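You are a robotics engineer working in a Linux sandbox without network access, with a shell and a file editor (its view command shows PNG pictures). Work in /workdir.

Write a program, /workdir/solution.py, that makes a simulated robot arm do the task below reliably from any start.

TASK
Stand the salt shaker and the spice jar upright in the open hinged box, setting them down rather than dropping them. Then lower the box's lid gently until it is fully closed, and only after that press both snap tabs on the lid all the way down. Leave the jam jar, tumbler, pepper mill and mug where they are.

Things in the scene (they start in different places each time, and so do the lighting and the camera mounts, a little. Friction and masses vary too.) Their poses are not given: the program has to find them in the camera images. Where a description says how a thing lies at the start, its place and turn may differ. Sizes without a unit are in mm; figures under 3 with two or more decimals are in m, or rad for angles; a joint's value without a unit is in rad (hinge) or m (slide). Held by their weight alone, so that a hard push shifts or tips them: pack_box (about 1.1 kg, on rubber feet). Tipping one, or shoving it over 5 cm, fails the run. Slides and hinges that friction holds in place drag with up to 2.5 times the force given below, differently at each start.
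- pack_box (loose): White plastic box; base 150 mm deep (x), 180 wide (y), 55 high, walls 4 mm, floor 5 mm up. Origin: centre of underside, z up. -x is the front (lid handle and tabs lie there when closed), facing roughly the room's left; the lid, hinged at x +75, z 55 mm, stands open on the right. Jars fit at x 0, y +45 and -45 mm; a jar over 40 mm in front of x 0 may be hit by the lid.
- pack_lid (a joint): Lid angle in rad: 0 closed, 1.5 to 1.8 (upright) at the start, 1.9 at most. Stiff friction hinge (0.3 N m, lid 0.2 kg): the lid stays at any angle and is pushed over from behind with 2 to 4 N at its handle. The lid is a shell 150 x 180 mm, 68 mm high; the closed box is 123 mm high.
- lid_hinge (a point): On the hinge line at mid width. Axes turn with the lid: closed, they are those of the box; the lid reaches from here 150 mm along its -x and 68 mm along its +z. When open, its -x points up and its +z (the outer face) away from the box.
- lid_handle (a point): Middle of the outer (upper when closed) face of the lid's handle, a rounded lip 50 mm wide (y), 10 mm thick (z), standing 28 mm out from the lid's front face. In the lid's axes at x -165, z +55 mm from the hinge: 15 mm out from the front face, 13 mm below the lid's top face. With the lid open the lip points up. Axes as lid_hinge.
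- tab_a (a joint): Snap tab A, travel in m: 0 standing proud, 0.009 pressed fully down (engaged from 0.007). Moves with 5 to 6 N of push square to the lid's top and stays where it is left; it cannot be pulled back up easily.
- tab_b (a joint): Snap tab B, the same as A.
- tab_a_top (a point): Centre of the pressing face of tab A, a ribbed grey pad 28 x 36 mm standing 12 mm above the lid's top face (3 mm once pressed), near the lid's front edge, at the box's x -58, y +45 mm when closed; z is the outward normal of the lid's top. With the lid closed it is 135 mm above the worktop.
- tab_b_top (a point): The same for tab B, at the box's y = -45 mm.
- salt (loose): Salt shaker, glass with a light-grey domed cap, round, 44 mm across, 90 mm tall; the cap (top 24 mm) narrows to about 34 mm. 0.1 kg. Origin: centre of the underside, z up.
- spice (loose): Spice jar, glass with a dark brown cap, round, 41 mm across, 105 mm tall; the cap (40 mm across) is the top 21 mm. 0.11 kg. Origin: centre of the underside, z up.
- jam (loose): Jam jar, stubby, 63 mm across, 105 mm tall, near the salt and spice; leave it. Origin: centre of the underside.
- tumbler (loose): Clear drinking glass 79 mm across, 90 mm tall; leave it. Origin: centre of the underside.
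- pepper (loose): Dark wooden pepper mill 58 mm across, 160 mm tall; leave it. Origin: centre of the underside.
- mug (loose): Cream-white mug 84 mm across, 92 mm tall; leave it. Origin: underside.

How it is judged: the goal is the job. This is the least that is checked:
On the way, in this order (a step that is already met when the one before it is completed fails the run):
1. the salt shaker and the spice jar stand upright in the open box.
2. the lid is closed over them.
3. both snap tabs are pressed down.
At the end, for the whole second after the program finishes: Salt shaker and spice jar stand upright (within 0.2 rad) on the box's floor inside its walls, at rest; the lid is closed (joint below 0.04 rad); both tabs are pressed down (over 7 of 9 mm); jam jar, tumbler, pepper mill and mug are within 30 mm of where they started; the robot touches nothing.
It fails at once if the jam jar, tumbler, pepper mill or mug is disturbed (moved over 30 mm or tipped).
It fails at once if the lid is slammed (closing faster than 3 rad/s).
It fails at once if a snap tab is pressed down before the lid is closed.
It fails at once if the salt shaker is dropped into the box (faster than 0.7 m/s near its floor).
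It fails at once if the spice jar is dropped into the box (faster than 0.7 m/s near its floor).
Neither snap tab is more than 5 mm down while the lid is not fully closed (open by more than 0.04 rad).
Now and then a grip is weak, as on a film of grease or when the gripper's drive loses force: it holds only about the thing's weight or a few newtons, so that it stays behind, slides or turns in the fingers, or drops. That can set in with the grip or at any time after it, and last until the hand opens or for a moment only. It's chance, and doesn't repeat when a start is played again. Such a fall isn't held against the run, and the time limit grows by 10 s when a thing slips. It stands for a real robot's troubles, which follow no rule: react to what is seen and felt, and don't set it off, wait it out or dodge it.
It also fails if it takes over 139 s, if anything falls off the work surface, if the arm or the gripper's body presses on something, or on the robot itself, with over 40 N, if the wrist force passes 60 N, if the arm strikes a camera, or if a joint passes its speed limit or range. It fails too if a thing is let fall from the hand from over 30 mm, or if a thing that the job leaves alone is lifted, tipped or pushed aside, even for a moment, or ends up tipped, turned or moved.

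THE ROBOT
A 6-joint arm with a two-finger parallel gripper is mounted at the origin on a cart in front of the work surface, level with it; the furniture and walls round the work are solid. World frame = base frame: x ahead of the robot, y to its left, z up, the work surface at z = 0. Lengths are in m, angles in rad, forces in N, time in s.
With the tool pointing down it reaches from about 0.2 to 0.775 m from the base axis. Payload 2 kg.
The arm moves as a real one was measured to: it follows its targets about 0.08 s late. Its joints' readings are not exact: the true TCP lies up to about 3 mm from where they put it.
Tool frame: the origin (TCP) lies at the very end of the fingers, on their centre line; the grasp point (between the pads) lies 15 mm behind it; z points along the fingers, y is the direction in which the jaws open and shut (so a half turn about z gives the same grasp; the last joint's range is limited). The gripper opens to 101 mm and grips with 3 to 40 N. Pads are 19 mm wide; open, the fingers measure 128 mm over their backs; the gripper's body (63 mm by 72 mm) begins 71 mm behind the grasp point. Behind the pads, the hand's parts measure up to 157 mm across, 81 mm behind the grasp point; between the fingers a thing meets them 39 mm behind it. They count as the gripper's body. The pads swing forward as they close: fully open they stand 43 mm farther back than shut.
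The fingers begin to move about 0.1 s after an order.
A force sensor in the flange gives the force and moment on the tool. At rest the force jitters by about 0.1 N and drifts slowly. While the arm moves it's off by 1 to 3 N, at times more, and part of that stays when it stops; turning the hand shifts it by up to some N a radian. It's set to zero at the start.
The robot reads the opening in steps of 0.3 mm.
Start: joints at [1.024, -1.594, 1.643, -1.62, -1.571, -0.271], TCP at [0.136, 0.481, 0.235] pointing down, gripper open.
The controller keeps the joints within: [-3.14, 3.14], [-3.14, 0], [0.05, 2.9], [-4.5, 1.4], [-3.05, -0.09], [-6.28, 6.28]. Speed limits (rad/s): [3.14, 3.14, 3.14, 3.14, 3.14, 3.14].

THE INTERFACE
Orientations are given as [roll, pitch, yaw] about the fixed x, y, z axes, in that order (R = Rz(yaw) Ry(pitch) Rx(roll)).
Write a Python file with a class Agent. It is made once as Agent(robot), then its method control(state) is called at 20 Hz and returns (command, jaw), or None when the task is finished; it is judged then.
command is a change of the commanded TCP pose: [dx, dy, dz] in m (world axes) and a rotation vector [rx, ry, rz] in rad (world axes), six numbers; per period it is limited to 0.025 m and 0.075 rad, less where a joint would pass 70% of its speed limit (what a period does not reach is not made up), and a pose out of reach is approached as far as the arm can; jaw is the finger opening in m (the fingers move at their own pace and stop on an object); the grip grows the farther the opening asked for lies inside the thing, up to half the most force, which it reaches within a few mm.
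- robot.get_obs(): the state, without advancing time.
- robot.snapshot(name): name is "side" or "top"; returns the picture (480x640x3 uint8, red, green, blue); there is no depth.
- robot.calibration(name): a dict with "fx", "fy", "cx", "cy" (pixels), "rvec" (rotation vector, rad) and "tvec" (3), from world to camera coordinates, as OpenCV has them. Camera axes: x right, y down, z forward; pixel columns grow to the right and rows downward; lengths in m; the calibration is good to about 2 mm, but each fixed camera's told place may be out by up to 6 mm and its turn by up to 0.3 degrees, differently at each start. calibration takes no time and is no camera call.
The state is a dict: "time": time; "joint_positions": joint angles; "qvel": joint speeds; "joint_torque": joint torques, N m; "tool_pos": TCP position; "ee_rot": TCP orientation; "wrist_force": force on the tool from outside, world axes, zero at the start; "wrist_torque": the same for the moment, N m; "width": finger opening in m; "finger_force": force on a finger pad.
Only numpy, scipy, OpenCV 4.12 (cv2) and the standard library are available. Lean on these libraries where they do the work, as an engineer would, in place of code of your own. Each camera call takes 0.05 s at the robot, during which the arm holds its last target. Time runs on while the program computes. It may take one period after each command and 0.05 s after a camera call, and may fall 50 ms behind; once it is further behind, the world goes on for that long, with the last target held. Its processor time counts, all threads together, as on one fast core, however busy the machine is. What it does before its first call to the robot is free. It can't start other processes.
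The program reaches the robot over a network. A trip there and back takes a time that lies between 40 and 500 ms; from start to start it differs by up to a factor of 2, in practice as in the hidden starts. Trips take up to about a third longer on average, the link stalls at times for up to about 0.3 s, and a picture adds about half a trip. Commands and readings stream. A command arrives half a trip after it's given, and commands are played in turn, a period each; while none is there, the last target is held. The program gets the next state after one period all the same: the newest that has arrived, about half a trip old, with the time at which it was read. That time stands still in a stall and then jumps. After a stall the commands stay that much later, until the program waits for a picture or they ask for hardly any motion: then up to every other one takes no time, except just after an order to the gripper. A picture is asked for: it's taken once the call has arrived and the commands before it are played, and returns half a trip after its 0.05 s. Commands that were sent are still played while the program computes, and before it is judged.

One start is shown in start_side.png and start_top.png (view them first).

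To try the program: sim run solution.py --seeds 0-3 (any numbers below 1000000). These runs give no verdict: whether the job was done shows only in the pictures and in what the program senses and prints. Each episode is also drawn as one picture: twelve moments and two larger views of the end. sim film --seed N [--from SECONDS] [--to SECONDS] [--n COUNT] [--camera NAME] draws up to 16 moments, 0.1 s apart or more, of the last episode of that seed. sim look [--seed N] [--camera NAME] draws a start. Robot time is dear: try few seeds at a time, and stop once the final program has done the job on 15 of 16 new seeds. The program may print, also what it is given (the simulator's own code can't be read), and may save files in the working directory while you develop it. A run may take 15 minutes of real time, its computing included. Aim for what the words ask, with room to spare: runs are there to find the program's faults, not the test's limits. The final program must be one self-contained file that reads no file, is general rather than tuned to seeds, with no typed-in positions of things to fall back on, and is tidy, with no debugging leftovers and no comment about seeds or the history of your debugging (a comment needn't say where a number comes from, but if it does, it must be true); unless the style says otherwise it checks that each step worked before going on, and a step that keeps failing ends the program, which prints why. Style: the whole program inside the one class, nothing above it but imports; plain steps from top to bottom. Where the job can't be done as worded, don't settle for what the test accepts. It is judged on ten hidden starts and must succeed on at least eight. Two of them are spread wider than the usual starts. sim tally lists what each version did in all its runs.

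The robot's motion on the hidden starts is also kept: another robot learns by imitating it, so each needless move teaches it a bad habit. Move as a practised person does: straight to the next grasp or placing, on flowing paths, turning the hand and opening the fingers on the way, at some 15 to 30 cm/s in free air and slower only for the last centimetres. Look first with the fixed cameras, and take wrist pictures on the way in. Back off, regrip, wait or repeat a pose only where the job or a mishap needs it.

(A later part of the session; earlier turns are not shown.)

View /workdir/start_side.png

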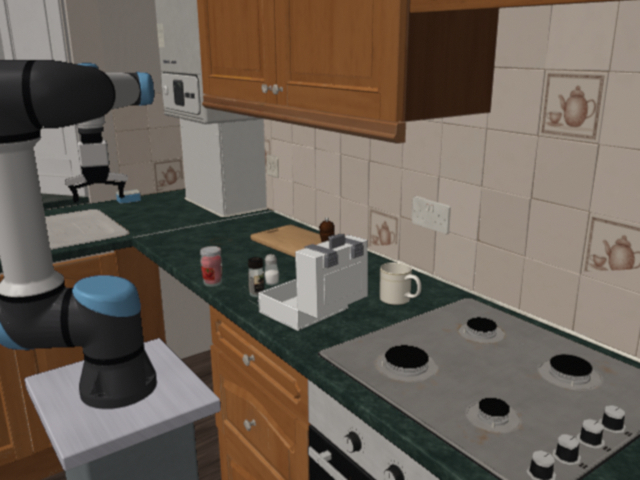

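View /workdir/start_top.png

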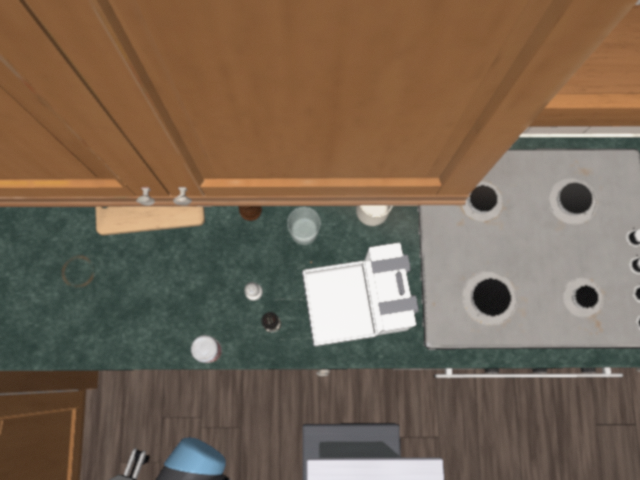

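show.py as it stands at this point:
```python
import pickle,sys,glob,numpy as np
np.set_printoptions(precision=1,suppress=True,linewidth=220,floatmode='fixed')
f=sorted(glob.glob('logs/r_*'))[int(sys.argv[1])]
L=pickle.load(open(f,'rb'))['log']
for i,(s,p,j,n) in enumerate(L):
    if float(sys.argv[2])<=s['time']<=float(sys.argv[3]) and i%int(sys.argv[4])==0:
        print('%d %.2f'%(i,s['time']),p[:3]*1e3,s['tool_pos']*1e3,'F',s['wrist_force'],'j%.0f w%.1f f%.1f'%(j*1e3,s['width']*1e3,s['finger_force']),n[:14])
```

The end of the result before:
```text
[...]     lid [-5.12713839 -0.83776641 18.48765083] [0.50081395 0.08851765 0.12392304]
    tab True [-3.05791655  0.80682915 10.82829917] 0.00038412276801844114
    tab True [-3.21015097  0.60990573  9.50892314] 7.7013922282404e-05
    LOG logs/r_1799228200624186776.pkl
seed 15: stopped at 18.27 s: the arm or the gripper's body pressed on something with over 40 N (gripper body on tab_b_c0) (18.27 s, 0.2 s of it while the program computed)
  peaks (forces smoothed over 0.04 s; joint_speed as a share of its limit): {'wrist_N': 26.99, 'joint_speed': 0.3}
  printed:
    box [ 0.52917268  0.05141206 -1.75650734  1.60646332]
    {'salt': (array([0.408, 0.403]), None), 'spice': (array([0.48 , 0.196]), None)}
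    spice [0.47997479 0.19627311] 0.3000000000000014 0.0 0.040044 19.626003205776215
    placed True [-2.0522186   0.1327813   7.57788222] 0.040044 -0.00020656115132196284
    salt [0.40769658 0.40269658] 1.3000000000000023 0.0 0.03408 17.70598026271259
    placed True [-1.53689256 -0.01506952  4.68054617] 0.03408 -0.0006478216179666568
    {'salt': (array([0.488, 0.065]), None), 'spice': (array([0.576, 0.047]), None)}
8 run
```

```bash
cd /workdir; sim film --seed 12 --from 3.3 --to 11.7 --n 16; sim film --seed 15 --from 16.5 --to 18.3 --n 8; ls logs | tail -4; for k in -4 -3 -2 -1; do echo $k; python3 show.py $k 0 0.01 1000 ; python3 -c "
import pickle,glob;L=pickle.load(open(sorted(glob.glob('logs/r_*'))[$k],'rb'))['log'];print(len(L))"; done
```

```text
picture: /workdir/pics/part_0_12.png
picture: /workdir/pics/part_1_15.png
r_1799228199870985197.pkl
r_1799228200123448088.pkl
r_1799228200448723181.pkl
r_1799228200624186776.pkl
-4
0 0.00 [136.3 480.9 234.9] [136.1 481.1 235.0] F [0.0 0.0 0.0] j101 w100.8 f0.0 pack_jars/pick
200
-3
0 0.00 [136.4 481.0 234.9] [136.1 481.1 235.0] F [0.0 0.0 0.0] j101 w100.8 f0.0 pack_jars/pick
455
-2
0 0.00 [136.3 480.9 234.9] [136.1 481.1 235.0] F [0.0 0.0 0.0] j101 w100.8 f0.0 pack_jars/pick
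300
-1
0 0.00 [136.4 481.0 234.9] [136.1 481.1 235.0] F [0.0 0.0 0.0] j101 w100.8 f0.0 pack_jars/pick
482
```

View /workdir/pics/part_0_12.png

View /workdir/pics/part_1_15.png

```bash
cd /workdir; python3 show.py -4 3.4 12 1
```

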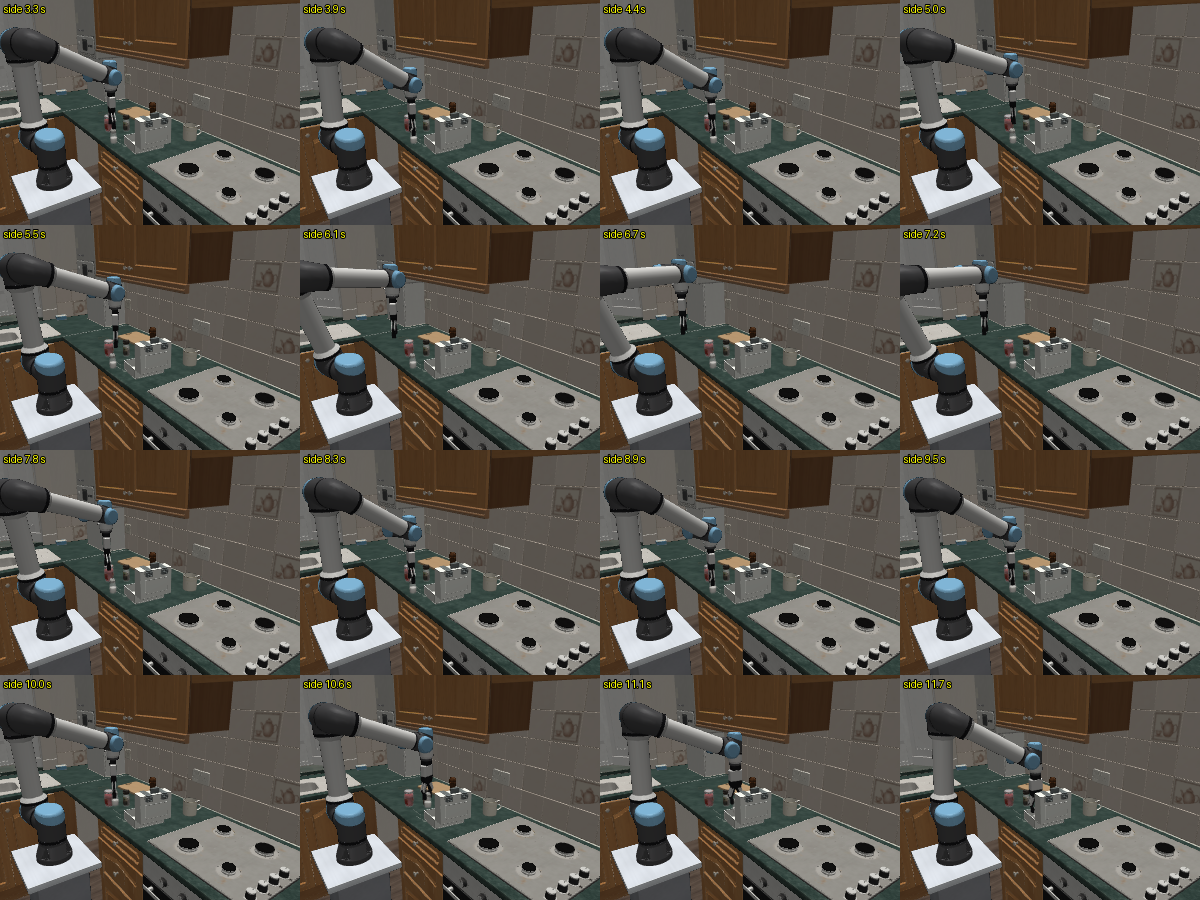

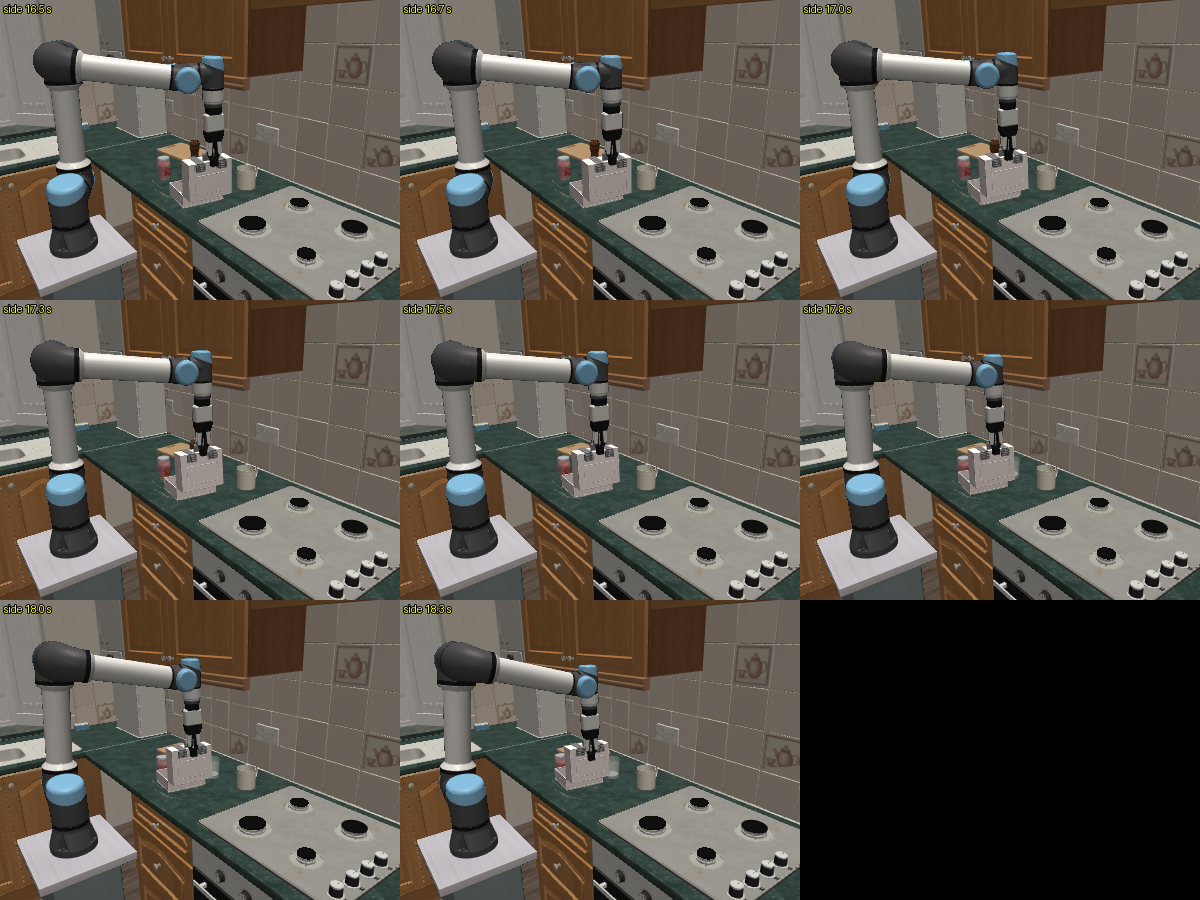

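```text
49 3.43 [403.0 212.2  49.0] [402.9 212.1  64.8] F [ 0.9 -0.9 -0.3] j25 w71.9 f0.0 pack_jars/pick
50 3.49 [403.0 212.2  49.0] [402.8 212.1  58.0] F [ 0.1 -0.3 -0.3] j25 w71.9 f0.0 pack_jars/pick
51 3.54 [403.0 212.2  49.0] [402.8 212.1  54.0] F [ 0.6 -0.6 -0.1] j25 w71.9 f0.0 pack_jars/pick
52 3.59 [403.0 212.2  49.0] [402.8 212.1  51.4] F [ 0.9 -0.6  0.0] j25 w71.9 f0.0 pack_jars/pick
53 3.64 [403.0 212.2  49.0] [402.9 212.1  50.1] F [ 1.1 -1.0  0.2] j25 w71.9 f0.0 pack_jars/pick
54 3.68 [403.0 212.2  49.0] [402.9 212.1  49.4] F [ 1.5 -0.7  0.4] j25 w71.9 f0.0 pack_jars/pick
55 3.73 [403.0 212.2  49.0] [402.9 212.1  49.1] F [ 1.1 -0.8  0.1] j25 w71.9 f0.0 pack_jars/pick
56 3.78 [403.0 212.2  49.0] [403.0 212.2  49.0] F [ 1.1 -0.6 -0.2] j25 w69.9 f0.0 pack_jars/pick
57 3.84 [403.0 212.2  49.0] [403.0 212.2  49.0] F [ 1.0 -0.6 -0.3] j25 w62.8 f0.0 pack_jars/pick
58 3.89 [403.0 212.2  49.0] [403.0 212.2  49.0] F [ 1.3 -0.8 -0.1] j25 w56.5 f0.0 pack_jars/pick
59 3.94 [403.0 212.2  49.0] [403.0 212.2  49.0] F [ 1.1 -0.6 -0.2] j25 w50.0 f0.0 pack_jars/pick
60 3.99 [403.0 212.2  49.0] [403.0 212.2  49.0] F [ 1.3 -0.5  0.0] j25 w43.7 f0.1 pack_jars/pick
61 4.04 [403.0 212.2  49.0] [403.1 212.1  49.0] F [ 0.7 -1.6  1.1] j25 w37.5 f0.6 pack_jars/pick
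62 4.09 [403.0 212.2  49.3] [403.4 212.2  49.3] F [-1.0 -1.4  7.5] j25 w34.4 f16.9 pack_jars/plac
63 4.14 [403.0 212.2  50.5] [403.3 212.1  49.3] F [-0.7 -1.2  6.6] j25 w34.4 f17.0 pack_jars/plac
64 4.17 [403.0 212.2  53.6] [403.3 212.2  49.3] F [-0.9 -1.6  6.8] j25 w34.4 f17.0 pack_jars/plac
65 4.22 [403.0 212.2  59.2] [403.3 212.2  49.3] F [-0.7 -1.7  6.5] j25 w34.4 f17.0 pack_jars/plac
66 4.28 [403.0 212.2  67.6] [403.3 212.1  49.3] F [ 0.1 -1.8  5.4] j25 w34.1 f17.7 pack_jars/plac
67 4.33 [403.1 212.1  78.4] [403.2 212.2  49.2] F [ 0.8 -0.3  1.4] j25 w34.9 f5.0 pack_jars/plac
68 4.38 [403.2 211.9  90.6] [403.1 212.2  49.1] F [ 1.1 -0.5  1.3] j25 w35.2 f4.0 pack_jars/plac
69 4.44 [403.7 211.2 102.6] [403.1 212.2  49.1] F [ 0.9 -0.4  1.2] j25 w35.2 f3.8 pack_jars/plac
70 4.49 [404.7 209.7 112.8] [403.0 212.2  49.2] F [ 0.8 -0.4  0.5] j25 w35.2 f3.6 pack_jars/plac
71 4.54 [406.3 207.2 120.4] [403.0 212.2  49.7] F [ 0.9 -0.5  0.1] j25 w35.2 f2.8 pack_jars/plac
72 4.58 [408.8 203.6 125.3] [402.9 212.1  50.7] F [ 0.9 -0.9  0.2] j25 w34.6 f3.5 pack_jars/plac
73 4.62 [411.8 199.1 127.9] [402.8 212.1  53.6] F [ 0.3 -0.9 -1.1] j25 w34.1 f3.6 pack_jars/plac
74 4.69 [415.2 194.0 128.8] [402.7 212.0  61.1] F [ 1.1 -0.5 -1.3] j25 w32.9 f3.7 pack_jars/plac
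75 4.74 [418.8 188.6 129.0] [402.7 212.1  69.7] F [ 0.4 -0.8 -1.1] j25 w32.1 f2.9 pack_jars/plac
76 4.79 [418.8 188.6 129.0] [403.0 212.0  80.6] F [1.2 0.2 0.9] j60 w27.0 f3.8 pack_jars/stan
77 4.83 [418.8 188.6 129.0] [403.3 211.8  90.5] F [ 0.3 -0.9  0.4] j60 w25.0 f0.0 pack_jars/stan
78 4.88 [418.8 188.6 129.0] [404.0 211.0 102.0] F [0.3 0.3 0.1] j60 w25.0 f0.0 pack_jars/stan
79 4.92 [418.8 188.6 129.0] [404.8 210.1 108.9] F [1.2 0.1 0.4] j60 w25.0 f0.0 pack_jars/stan
80 4.97 [418.8 188.6 129.3] [406.4 207.9 117.4] F [ 0.3 -0.6  1.4] j60 w25.0 f0.0 pack_jars/stan
81 5.02 [418.7 188.7 130.4] [408.5 204.7 123.3] F [1.0 0.4 0.9] j60 w25.0 f0.0 pack_jars/stan
82 5.08 [417.7 189.0 132.8] [412.3 199.0 127.5] F [-0.4 -0.9 -0.4] j60 w25.0 f0.0 pack_jars/stan
83 5.13 [415.3 190.0 136.7] [415.5 194.0 128.7] F [-0.3 -0.7 -0.0] j60 w25.0 f0.0 pack_jars/stan
84 5.19 [410.9 191.7 142.0] [418.2 189.9 129.0] F [ 0.2 -1.2  0.0] j60 w25.0 f0.0 pack_jars/stan
85 5.24 [404.0 194.3 148.1] [418.8 188.8 129.0] F [ 0.3 -0.2  0.3] j60 w28.1 f0.0 pack_jars/stan
86 5.28 [395.0 197.8 154.6] [418.9 188.6 129.0] F [ 0.5 -0.5  0.3] j60 w33.2 f0.0 pack_jars/stan
87 5.30 [384.3 201.9 160.9] [418.9 188.6 129.0] F [ 0.2 -0.4  0.1] j60 w35.2 f0.0 pack_jars/stan
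88 5.35 [372.7 206.4 166.7] [418.9 188.5 129.0] F [ 0.3 -0.3  0.2] j60 w41.7 f0.0 pack_jars/stan
89 5.40 [360.8 211.0 172.4] [418.8 188.6 129.1] F [ 0.3 -0.3  0.1] j60 w48.0 f0.0 pack_jars/stan
90 5.47 [348.9 215.7 178.0] [418.4 188.7 130.4] F [-0.2 -0.7  0.1] j60 w57.7 f0.0 pack_jars/stan
91 5.53 [336.9 220.3 183.7] [417.4 189.1 132.7] F [ 1.2 -0.6 -0.8] j60 w59.9 f0.0 pack_jars/stan
92 5.58 [324.9 224.9 189.3] [415.7 189.8 135.7] F [ 1.7 -1.0 -1.2] j60 w59.9 f0.0 pack_jars/stan
93 5.62 [313.0 229.5 195.0] [412.3 191.0 139.6] F [ 1.9 -0.6 -2.1] j60 w59.9 f0.0 pack_jars/stan
94 5.67 [301.2 234.1 200.6] [406.8 193.1 145.0] F [ 1.5 -1.8 -2.2] j60 w59.9 f0.0 pack_jars/stan
95 5.72 [289.9 238.4 205.9] [399.0 196.2 151.2] F [ 1.3 -1.5 -0.7] j60 w59.9 f0.0 pack_jars/stan
96 5.79 [279.9 242.3 210.6] [385.9 201.4 159.6] F [ 2.2 -0.4  0.1] j60 w59.9 f0.0 pack_jars/stan
97 5.84 [271.8 245.4 214.4] [374.6 205.8 165.6] F [ 2.3 -1.7  0.4] j60 w59.9 f0.0 pack_jars/stan
98 5.89 [266.0 247.7 217.2] [362.9 210.4 171.4] F [ 2.3 -0.8  0.2] j60 w59.9 f0.0 pack_jars/stan
99 5.92 [262.4 249.1 218.9] [357.0 212.7 174.3] F [ 1.2 -1.0  0.6] j60 w59.9 f0.0 pack_jars/stan
100 5.97 [260.7 249.7 219.7] [345.0 217.3 180.0] F [ 1.6 -0.9 -0.0] j60 w59.9 f0.0 pack_jars/stan
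101 6.02 [260.1 250.0 220.0] [333.0 221.9 185.6] F [ 0.8 -1.1 -0.3] j60 w59.9 f0.0 pack_jars/stan
102 6.07 [260.0 250.0 220.0] [321.1 226.6 191.3] F [ 0.8 -0.4  0.7] j60 w59.9 f0.0 pack_jars/stan
103 6.12 [260.2 249.9 219.9] [309.2 231.2 196.9] F [ 0.3 -1.9  1.3] j60 w59.9 f0.0 pack_jars/pick
104 6.63 [261.2 249.7 219.2] [260.0 250.0 220.0] F [ 0.9 -1.3  0.0] j60 w59.9 f0.0 pack_jars/pick
105 6.67 [263.8 249.1 217.6] [260.0 250.0 220.0] F [ 1.0 -1.3 -0.0] j60 w59.9 f0.0 pack_jars/pick
106 6.72 [268.4 248.0 214.6] [260.0 250.0 220.0] F [ 0.9 -1.3  0.1] j60 w59.9 f0.0 pack_jars/pick
107 6.85 [275.3 246.4 210.1] [260.0 250.0 220.0] F [ 0.8 -1.2  0.1] j60 w59.9 f0.0 pack_jars/pick
108 6.88 [284.3 244.3 204.3] [260.0 250.0 220.0] F [ 1.0 -1.3  0.0] j60 w59.9 f0.0 pack_jars/pick
109 6.92 [294.9 241.9 197.5] [260.0 250.0 220.0] F [ 1.0 -1.3  0.1] j72 w59.9 f0.0 pack_jars/pick
110 6.97 [306.2 239.2 190.2] [260.0 250.0 220.0] F [ 0.8 -1.3  0.1] j72 w59.9 f0.0 pack_jars/pick
111 7.03 [317.7 236.5 182.8] [260.1 250.0 220.0] F [ 0.8 -1.1  0.4] j72 w59.9 f0.0 pack_jars/pick
112 7.12 [329.3 233.8 175.3] [261.0 249.8 219.4] F [ 0.1 -1.0  0.5] j72 w59.9 f0.0 pack_jars/pick
113 7.17 [340.8 231.1 167.9] [263.0 249.4 218.2] F [-1.5 -0.7  0.5] j72 w59.9 f0.0 pack_jars/pick
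114 7.22 [352.4 228.4 160.4] [266.7 248.6 215.9] F [-1.7 -0.1  2.0] j72 w59.9 f0.0 pack_jars/pick
115 7.25 [363.7 225.8 152.9] [270.2 247.8 213.7] F [ 0.6 -1.5  1.1] j72 w59.9 f0.0 pack_jars/pick
116 7.28 [374.4 223.3 145.3] [273.3 247.0 211.5] F [-1.6 -0.3  0.6] j72 w59.9 f0.0 pack_jars/pick
117 7.33 [383.8 221.1 137.4] [279.6 245.6 207.6] F [-0.8 -1.2  1.1] j72 w59.9 f0.0 pack_jars/pick
118 7.42 [391.2 219.3 129.0] [295.4 242.0 197.6] F [ 0.8 -2.2  2.1] j72 w61.9 f0.0 pack_jars/pick
119 7.47 [396.3 218.1 120.1] [306.4 239.4 190.4] F [ 0.5 -0.5  1.4] j72 w68.2 f0.0 pack_jars/pick
120 7.51 [399.3 217.5 110.8] [315.9 237.2 184.3] F [ 1.6 -1.1  1.1] j72 w71.9 f0.0 pack_jars/pick
121 7.56 [400.6 217.1 101.1] [327.4 234.5 176.8] F [ 1.3 -1.3 -0.2] j72 w71.9 f0.0 pack_jars/pick
122 7.61 [401.0 217.0  91.3] [338.9 231.7 169.3] F [ 0.7 -1.1  2.0] j72 w71.9 f0.0 pack_jars/pick
123 7.64 [401.1 217.0  81.7] [346.6 229.9 164.3] F [ 0.1 -0.6  1.0] j72 w71.9 f0.0 pack_jars/pick
124 7.69 [401.1 217.0  72.9] [358.0 227.2 156.8] F [ 1.0 -0.9  0.8] j72 w71.9 f0.0 pack_jars/pick
125 7.74 [401.1 217.0  65.2] [368.9 224.7 149.2] F [ 1.1 -1.1  0.9] j72 w71.9 f0.0 pack_jars/pick
126 7.82 [401.1 217.0  59.0] [383.2 221.3 137.3] F [1.5 0.0 0.2] j72 w71.9 f0.0 pack_jars/pick
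127 7.87 [401.1 217.0  54.6] [390.4 219.5 128.9] F [ 3.1 -0.2 -0.2] j72 w71.9 f0.0 pack_jars/pick
128 7.92 [401.1 217.0  51.7] [395.0 218.4 121.3] F [ 1.0 -1.0  1.4] j72 w71.9 f0.0 pack_jars/pick
129 7.97 [401.1 217.0  50.1] [398.3 217.7 113.4] F [ 1.2 -0.3  1.4] j72 w71.9 f0.0 pack_jars/pick
130 8.02 [401.1 217.0  49.3] [400.1 217.3 104.2] F [ 1.4 -1.3 -0.1] j72 w71.9 f0.0 pack_jars/pick
131 8.07 [401.1 217.0  49.1] [400.9 217.1  94.5] F [ 0.4 -0.5 -0.0] j72 w71.9 f0.0 pack_jars/pick
132 8.12 [401.1 217.0  49.0] [401.1 217.0  85.0] F [ 0.3 -0.4  0.4] j72 w71.9 f0.0 pack_jars/pick
133 8.17 [401.1 217.0  49.0] [401.1 217.0  76.0] F [ 1.2 -0.1 -0.5] j25 w71.9 f0.0 pack_jars/pick
134 8.22 [401.1 217.0  49.0] [401.0 217.0  68.0] F [ 0.7  0.8 -0.5] j25 w71.9 f0.0 pack_jars/pick
135 8.26 [401.1 217.0  49.0] [400.9 217.0  62.4] F [ 1.5 -1.4 -0.1] j25 w71.9 f0.0 pack_jars/pick
136 8.31 [401.1 217.0  49.0] [400.9 217.0  57.1] F [ 1.1 -1.1 -0.1] j25 w71.9 f0.0 pack_jars/pick
137 8.36 [401.1 217.0  49.0] [400.8 217.0  53.3] F [ 0.8 -0.8 -0.3] j25 w71.9 f0.0 pack_jars/pick
138 8.40 [401.1 217.0  49.0] [400.8 217.0  51.3] F [ 1.0 -0.9  0.3] j25 w71.9 f0.0 pack_jars/pick
139 8.45 [401.1 217.0  49.0] [401.0 217.0  50.0] F [ 1.2 -0.4  0.1] j25 w71.9 f0.0 pack_jars/pick
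140 8.51 [401.1 217.0  49.0] [401.0 217.0  49.2] F [ 1.4 -0.3  0.0] j25 w71.9 f0.0 pack_jars/pick
141 8.56 [401.1 217.0  49.0] [401.0 217.0  49.0] F [ 1.0 -0.5  0.3] j25 w71.9 f0.0 pack_jars/pick
142 8.61 [401.1 217.0  49.0] [401.0 217.0  49.0] F [ 1.2 -0.4  0.2] j25 w71.9 f0.0 pack_jars/pick
143 8.66 [401.1 217.0  49.0] [401.1 217.0  49.0] F [ 1.0 -0.1  0.2] j25 w67.9 f0.0 pack_jars/pick
144 8.71 [401.1 217.0  49.0] [401.1 217.0  49.0] F [ 1.1 -0.3 -0.0] j25 w61.6 f0.0 pack_jars/pick
145 8.72 [401.1 217.0  49.0] [401.1 217.0  49.0] F [ 1.2 -0.2  0.1] j25 w59.6 f0.0 pack_jars/pick
146 8.72 [401.1 217.0  49.0] [401.1 217.0  49.0] F [ 1.2 -0.2  0.1] j25 w59.6 f0.0 pack_jars/pick
147 8.77 [401.1 217.0  49.0] [401.1 217.0  49.0] F [ 1.1 -0.5  0.0] j25 w54.2 f0.0 pack_jars/pick
148 8.82 [401.1 217.0  49.0] [401.1 217.0  49.0] F [ 1.1 -0.1  0.4] j25 w48.0 f0.0 pack_jars/pick
149 8.95 [401.1 217.0  49.3] [401.4 217.0  49.3] F [-1.7 -1.7  7.6] j25 w33.8 f17.4 pack_jars/plac
150 9.02 [401.1 217.0  50.5] [401.3 217.0  49.3] F [-0.7 -1.3  7.3] j25 w33.8 f17.5 pack_jars/plac
151 9.07 [401.1 217.0  53.6] [401.3 217.0  49.3] F [-0.9 -0.9  7.2] j25 w33.8 f17.5 pack_jars/plac
152 9.10 [401.1 217.0  59.2] [401.3 217.0  49.3] F [-0.7 -1.4  7.0] j25 w33.8 f17.5 pack_jars/plac
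153 9.15 [401.1 217.0  67.6] [401.3 217.0  49.3] F [-0.6 -1.4  7.0] j25 w33.8 f17.5 pack_jars/plac
154 9.20 [401.1 217.0  78.4] [401.3 217.0  49.3] F [-0.9 -1.4  6.9] j25 w33.8 f17.5 pack_jars/plac
155 9.27 [401.2 216.8  90.6] [401.3 217.0  49.3] F [-0.6 -1.3  7.0] j25 w33.8 f17.5 pack_jars/plac
156 9.32 [401.7 216.1 102.6] [401.3 217.0  49.3] F [-0.5 -1.5  6.3] j25 w33.8 f17.5 pack_jars/plac
157 9.36 [402.7 214.5 112.8] [401.2 217.0  49.4] F [ 0.6 -0.9  1.9] j25 w33.8 f18.0 pack_jars/plac
158 9.41 [404.5 211.9 120.4] [401.0 217.0  49.9] F [ 0.5 -0.4 -1.9] j25 w33.8 f18.4 pack_jars/plac
159 9.46 [406.9 208.2 125.3] [400.8 217.0  51.6] F [ 0.8 -0.9 -0.4] j25 w33.8 f18.4 pack_jars/plac
160 9.51 [410.0 203.5 127.9] [401.0 217.0  53.2] F [ 1.1 -1.1 -2.2] j25 w33.8 f18.4 pack_jars/plac
161 9.56 [413.5 198.2 128.8] [400.7 216.9  56.2] F [ 1.6 -0.6 -3.1] j25 w33.8 f18.4 pack_jars/plac
162 9.62 [417.3 192.5 129.0] [400.6 216.9  63.6] F [ 2.0 -0.8 -2.7] j25 w33.8 f18.4 pack_jars/plac
163 9.67 [421.0 186.8 129.0] [400.7 216.9  73.1] F [ 1.0 -0.5 -2.4] j25 w33.8 f18.4 pack_jars/plac
164 9.72 [424.8 181.1 129.0] [401.0 216.8  84.4] F [ 1.6 -1.2 -2.2] j25 w33.8 f18.4 pack_jars/plac
165 9.77 [428.6 175.4 129.0] [401.6 216.3  96.2] F [ 0.8 -0.6 -1.7] j25 w33.8 f18.4 pack_jars/plac
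166 9.82 [432.4 169.6 129.0] [402.5 215.2 107.2] F [ 0.6 -0.1 -0.5] j25 w33.8 f18.4 pack_jars/plac
167 9.83 [436.2 163.9 129.0] [403.0 214.6 110.4] F [ 0.8  0.6 -0.2] j25 w33.8 f18.4 pack_jars/plac
168 9.85 [439.9 158.2 129.0] [403.5 213.9 113.4] F [-0.5 -0.1 -0.3] j25 w33.8 f18.4 pack_jars/plac
169 9.90 [443.7 152.5 129.0] [405.4 211.1 120.6] F [ 0.3 -0.7  0.1] j25 w33.8 f18.4 pack_jars/plac
170 9.95 [447.5 146.8 129.0] [407.9 207.3 125.2] F [0.2 0.3 0.3] j25 w33.8 f18.4 pack_jars/plac
171 10.05 [451.3 141.0 129.0] [414.4 197.2 128.7] F [ 1.3 -1.7 -0.8] j25 w33.8 f18.4 pack_jars/plac
172 10.09 [455.1 135.3 129.0] [417.4 192.6 128.9] F [ 0.9 -1.2 -2.0] j25 w33.8 f18.4 pack_jars/plac
173 10.14 [458.8 129.6 129.0] [421.1 186.9 129.0] F [ 0.3 -0.8 -1.5] j25 w33.8 f18.4 pack_jars/plac
174 10.19 [462.6 123.9 129.0] [424.8 181.1 128.9] F [ 0.5 -1.2 -0.7] j25 w33.8 f18.4 pack_jars/plac
175 10.27 [466.4 118.1 129.0] [430.4 172.6 128.9] F [ 0.3 -0.4 -1.2] j25 w33.8 f18.4 pack_jars/plac
176 10.32 [470.2 112.5 129.0] [434.2 166.8 128.9] F [ 1.8 -0.8 -1.2] j25 w33.8 f18.4 pack_jars/plac
177 10.32 [473.8 106.9 128.7] [434.8 165.9 128.9] F [ 1.4 -1.0 -1.4] j25 w33.8 f18.4 pack_jars/plac
178 10.38 [477.1 101.9 127.8] [438.6 160.2 128.9] F [-0.9 -0.1 -1.1] j25 w33.8 f18.4 pack_jars/plac
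179 10.43 [479.9  97.6 125.7] [442.4 154.4 128.9] F [-0.7 -0.3 -1.3] j25 w33.8 f18.4 pack_jars/plac
180 10.47 [482.0  94.4 122.2] [446.2 148.7 128.9] F [-0.0 -0.5 -1.2] j25 w33.8 f18.4 pack_jars/plac
181 10.53 [483.4  92.4 117.0] [450.0 143.0 128.9] F [-1.1 -0.4 -0.6] j25 w33.8 f18.4 pack_jars/plac
182 10.60 [484.1  91.3 110.6] [455.6 134.4 128.9] F [-1.0 -0.3 -0.7] j25 w33.8 f18.4 pack_jars/plac
183 10.65 [484.4  90.9 103.2] [459.4 128.7 128.9] F [-1.3  0.0 -1.5] j25 w33.8 f18.4 pack_jars/plac
184 10.70 [484.5  90.8  95.3] [463.2 123.0 128.9] F [-0.6 -0.1 -0.6] j25 w33.8 f18.4 pack_jars/plac
185 10.75 [484.5  90.8  87.4] [466.9 117.3 128.9] F [-0.4 -1.7 -0.9] j25 w33.8 f18.4 pack_jars/plac
186 10.80 [484.5  90.8  79.8] [470.7 111.6 128.8] F [ 0.2 -0.9 -0.9] j25 w33.8 f18.4 pack_jars/plac
187 10.86 [484.5  90.8  73.0] [474.8 105.4 128.2] F [-0.1  0.2 -0.4] j25 w33.8 f18.4 pack_jars/plac
188 10.91 [484.5  90.8  67.2] [478.0 100.7 126.8] F [-2.0 -0.1  3.1] j25 w33.5 f14.6 pack_jars/plac
189 10.96 [484.5  90.8  62.7] [480.6  96.8 124.2] F [-0.6  0.4  0.6] j25 w31.5 f28.8 pack_jars/plac
190 11.01 [484.5  90.8  59.3] [482.5  94.0 120.1] F [ 0.5 -0.5  0.6] j25 w31.5 f28.8 pack_jars/plac
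191 11.06 [484.5  90.8  56.8] [483.7  92.2 114.6] F [ 0.7 -0.3  0.4] j25 w31.5 f28.8 pack_jars/plac
192 11.09 [484.5  90.8  55.2] [484.1  91.5 110.2] F [-0.2 -0.2  0.4] j25 w31.5 f28.8 pack_jars/plac
193 11.14 [484.5  90.8  54.1] [484.4  90.9 102.9] F [ 0.1 -0.8 -0.2] j25 w31.5 f28.8 pack_jars/plac
194 11.19 [484.5  90.8  53.3] [484.5  90.8  95.2] F [ 0.3 -0.9 -1.3] j25 w31.5 f28.8 pack_jars/plac
195 11.24 [484.5  90.8  53.0] [484.5  90.8  87.4] F [-0.6 -0.2 -0.4] j25 w31.5 f28.7 pack_jars/plac
196 11.29 [484.5  90.8  52.8] [484.4  90.8  80.0] F [-0.8  0.3 -2.0] j25 w31.5 f28.7 pack_jars/plac
197 11.36 [484.5  90.8  52.8] [484.3  90.8  71.2] F [-1.2  0.8 -2.0] j25 w31.5 f28.7 pack_jars/plac
198 11.41 [484.5  90.8  52.8] [484.2  90.8  65.8] F [-1.0  0.2 -1.4] j25 w31.5 f28.7 pack_jars/plac
199 11.47 [484.5  90.8  52.8] [484.2  90.8  61.0] F [-3.0 -0.1 10.1] j25 w31.5 f30.8 pack_jars/plac
```

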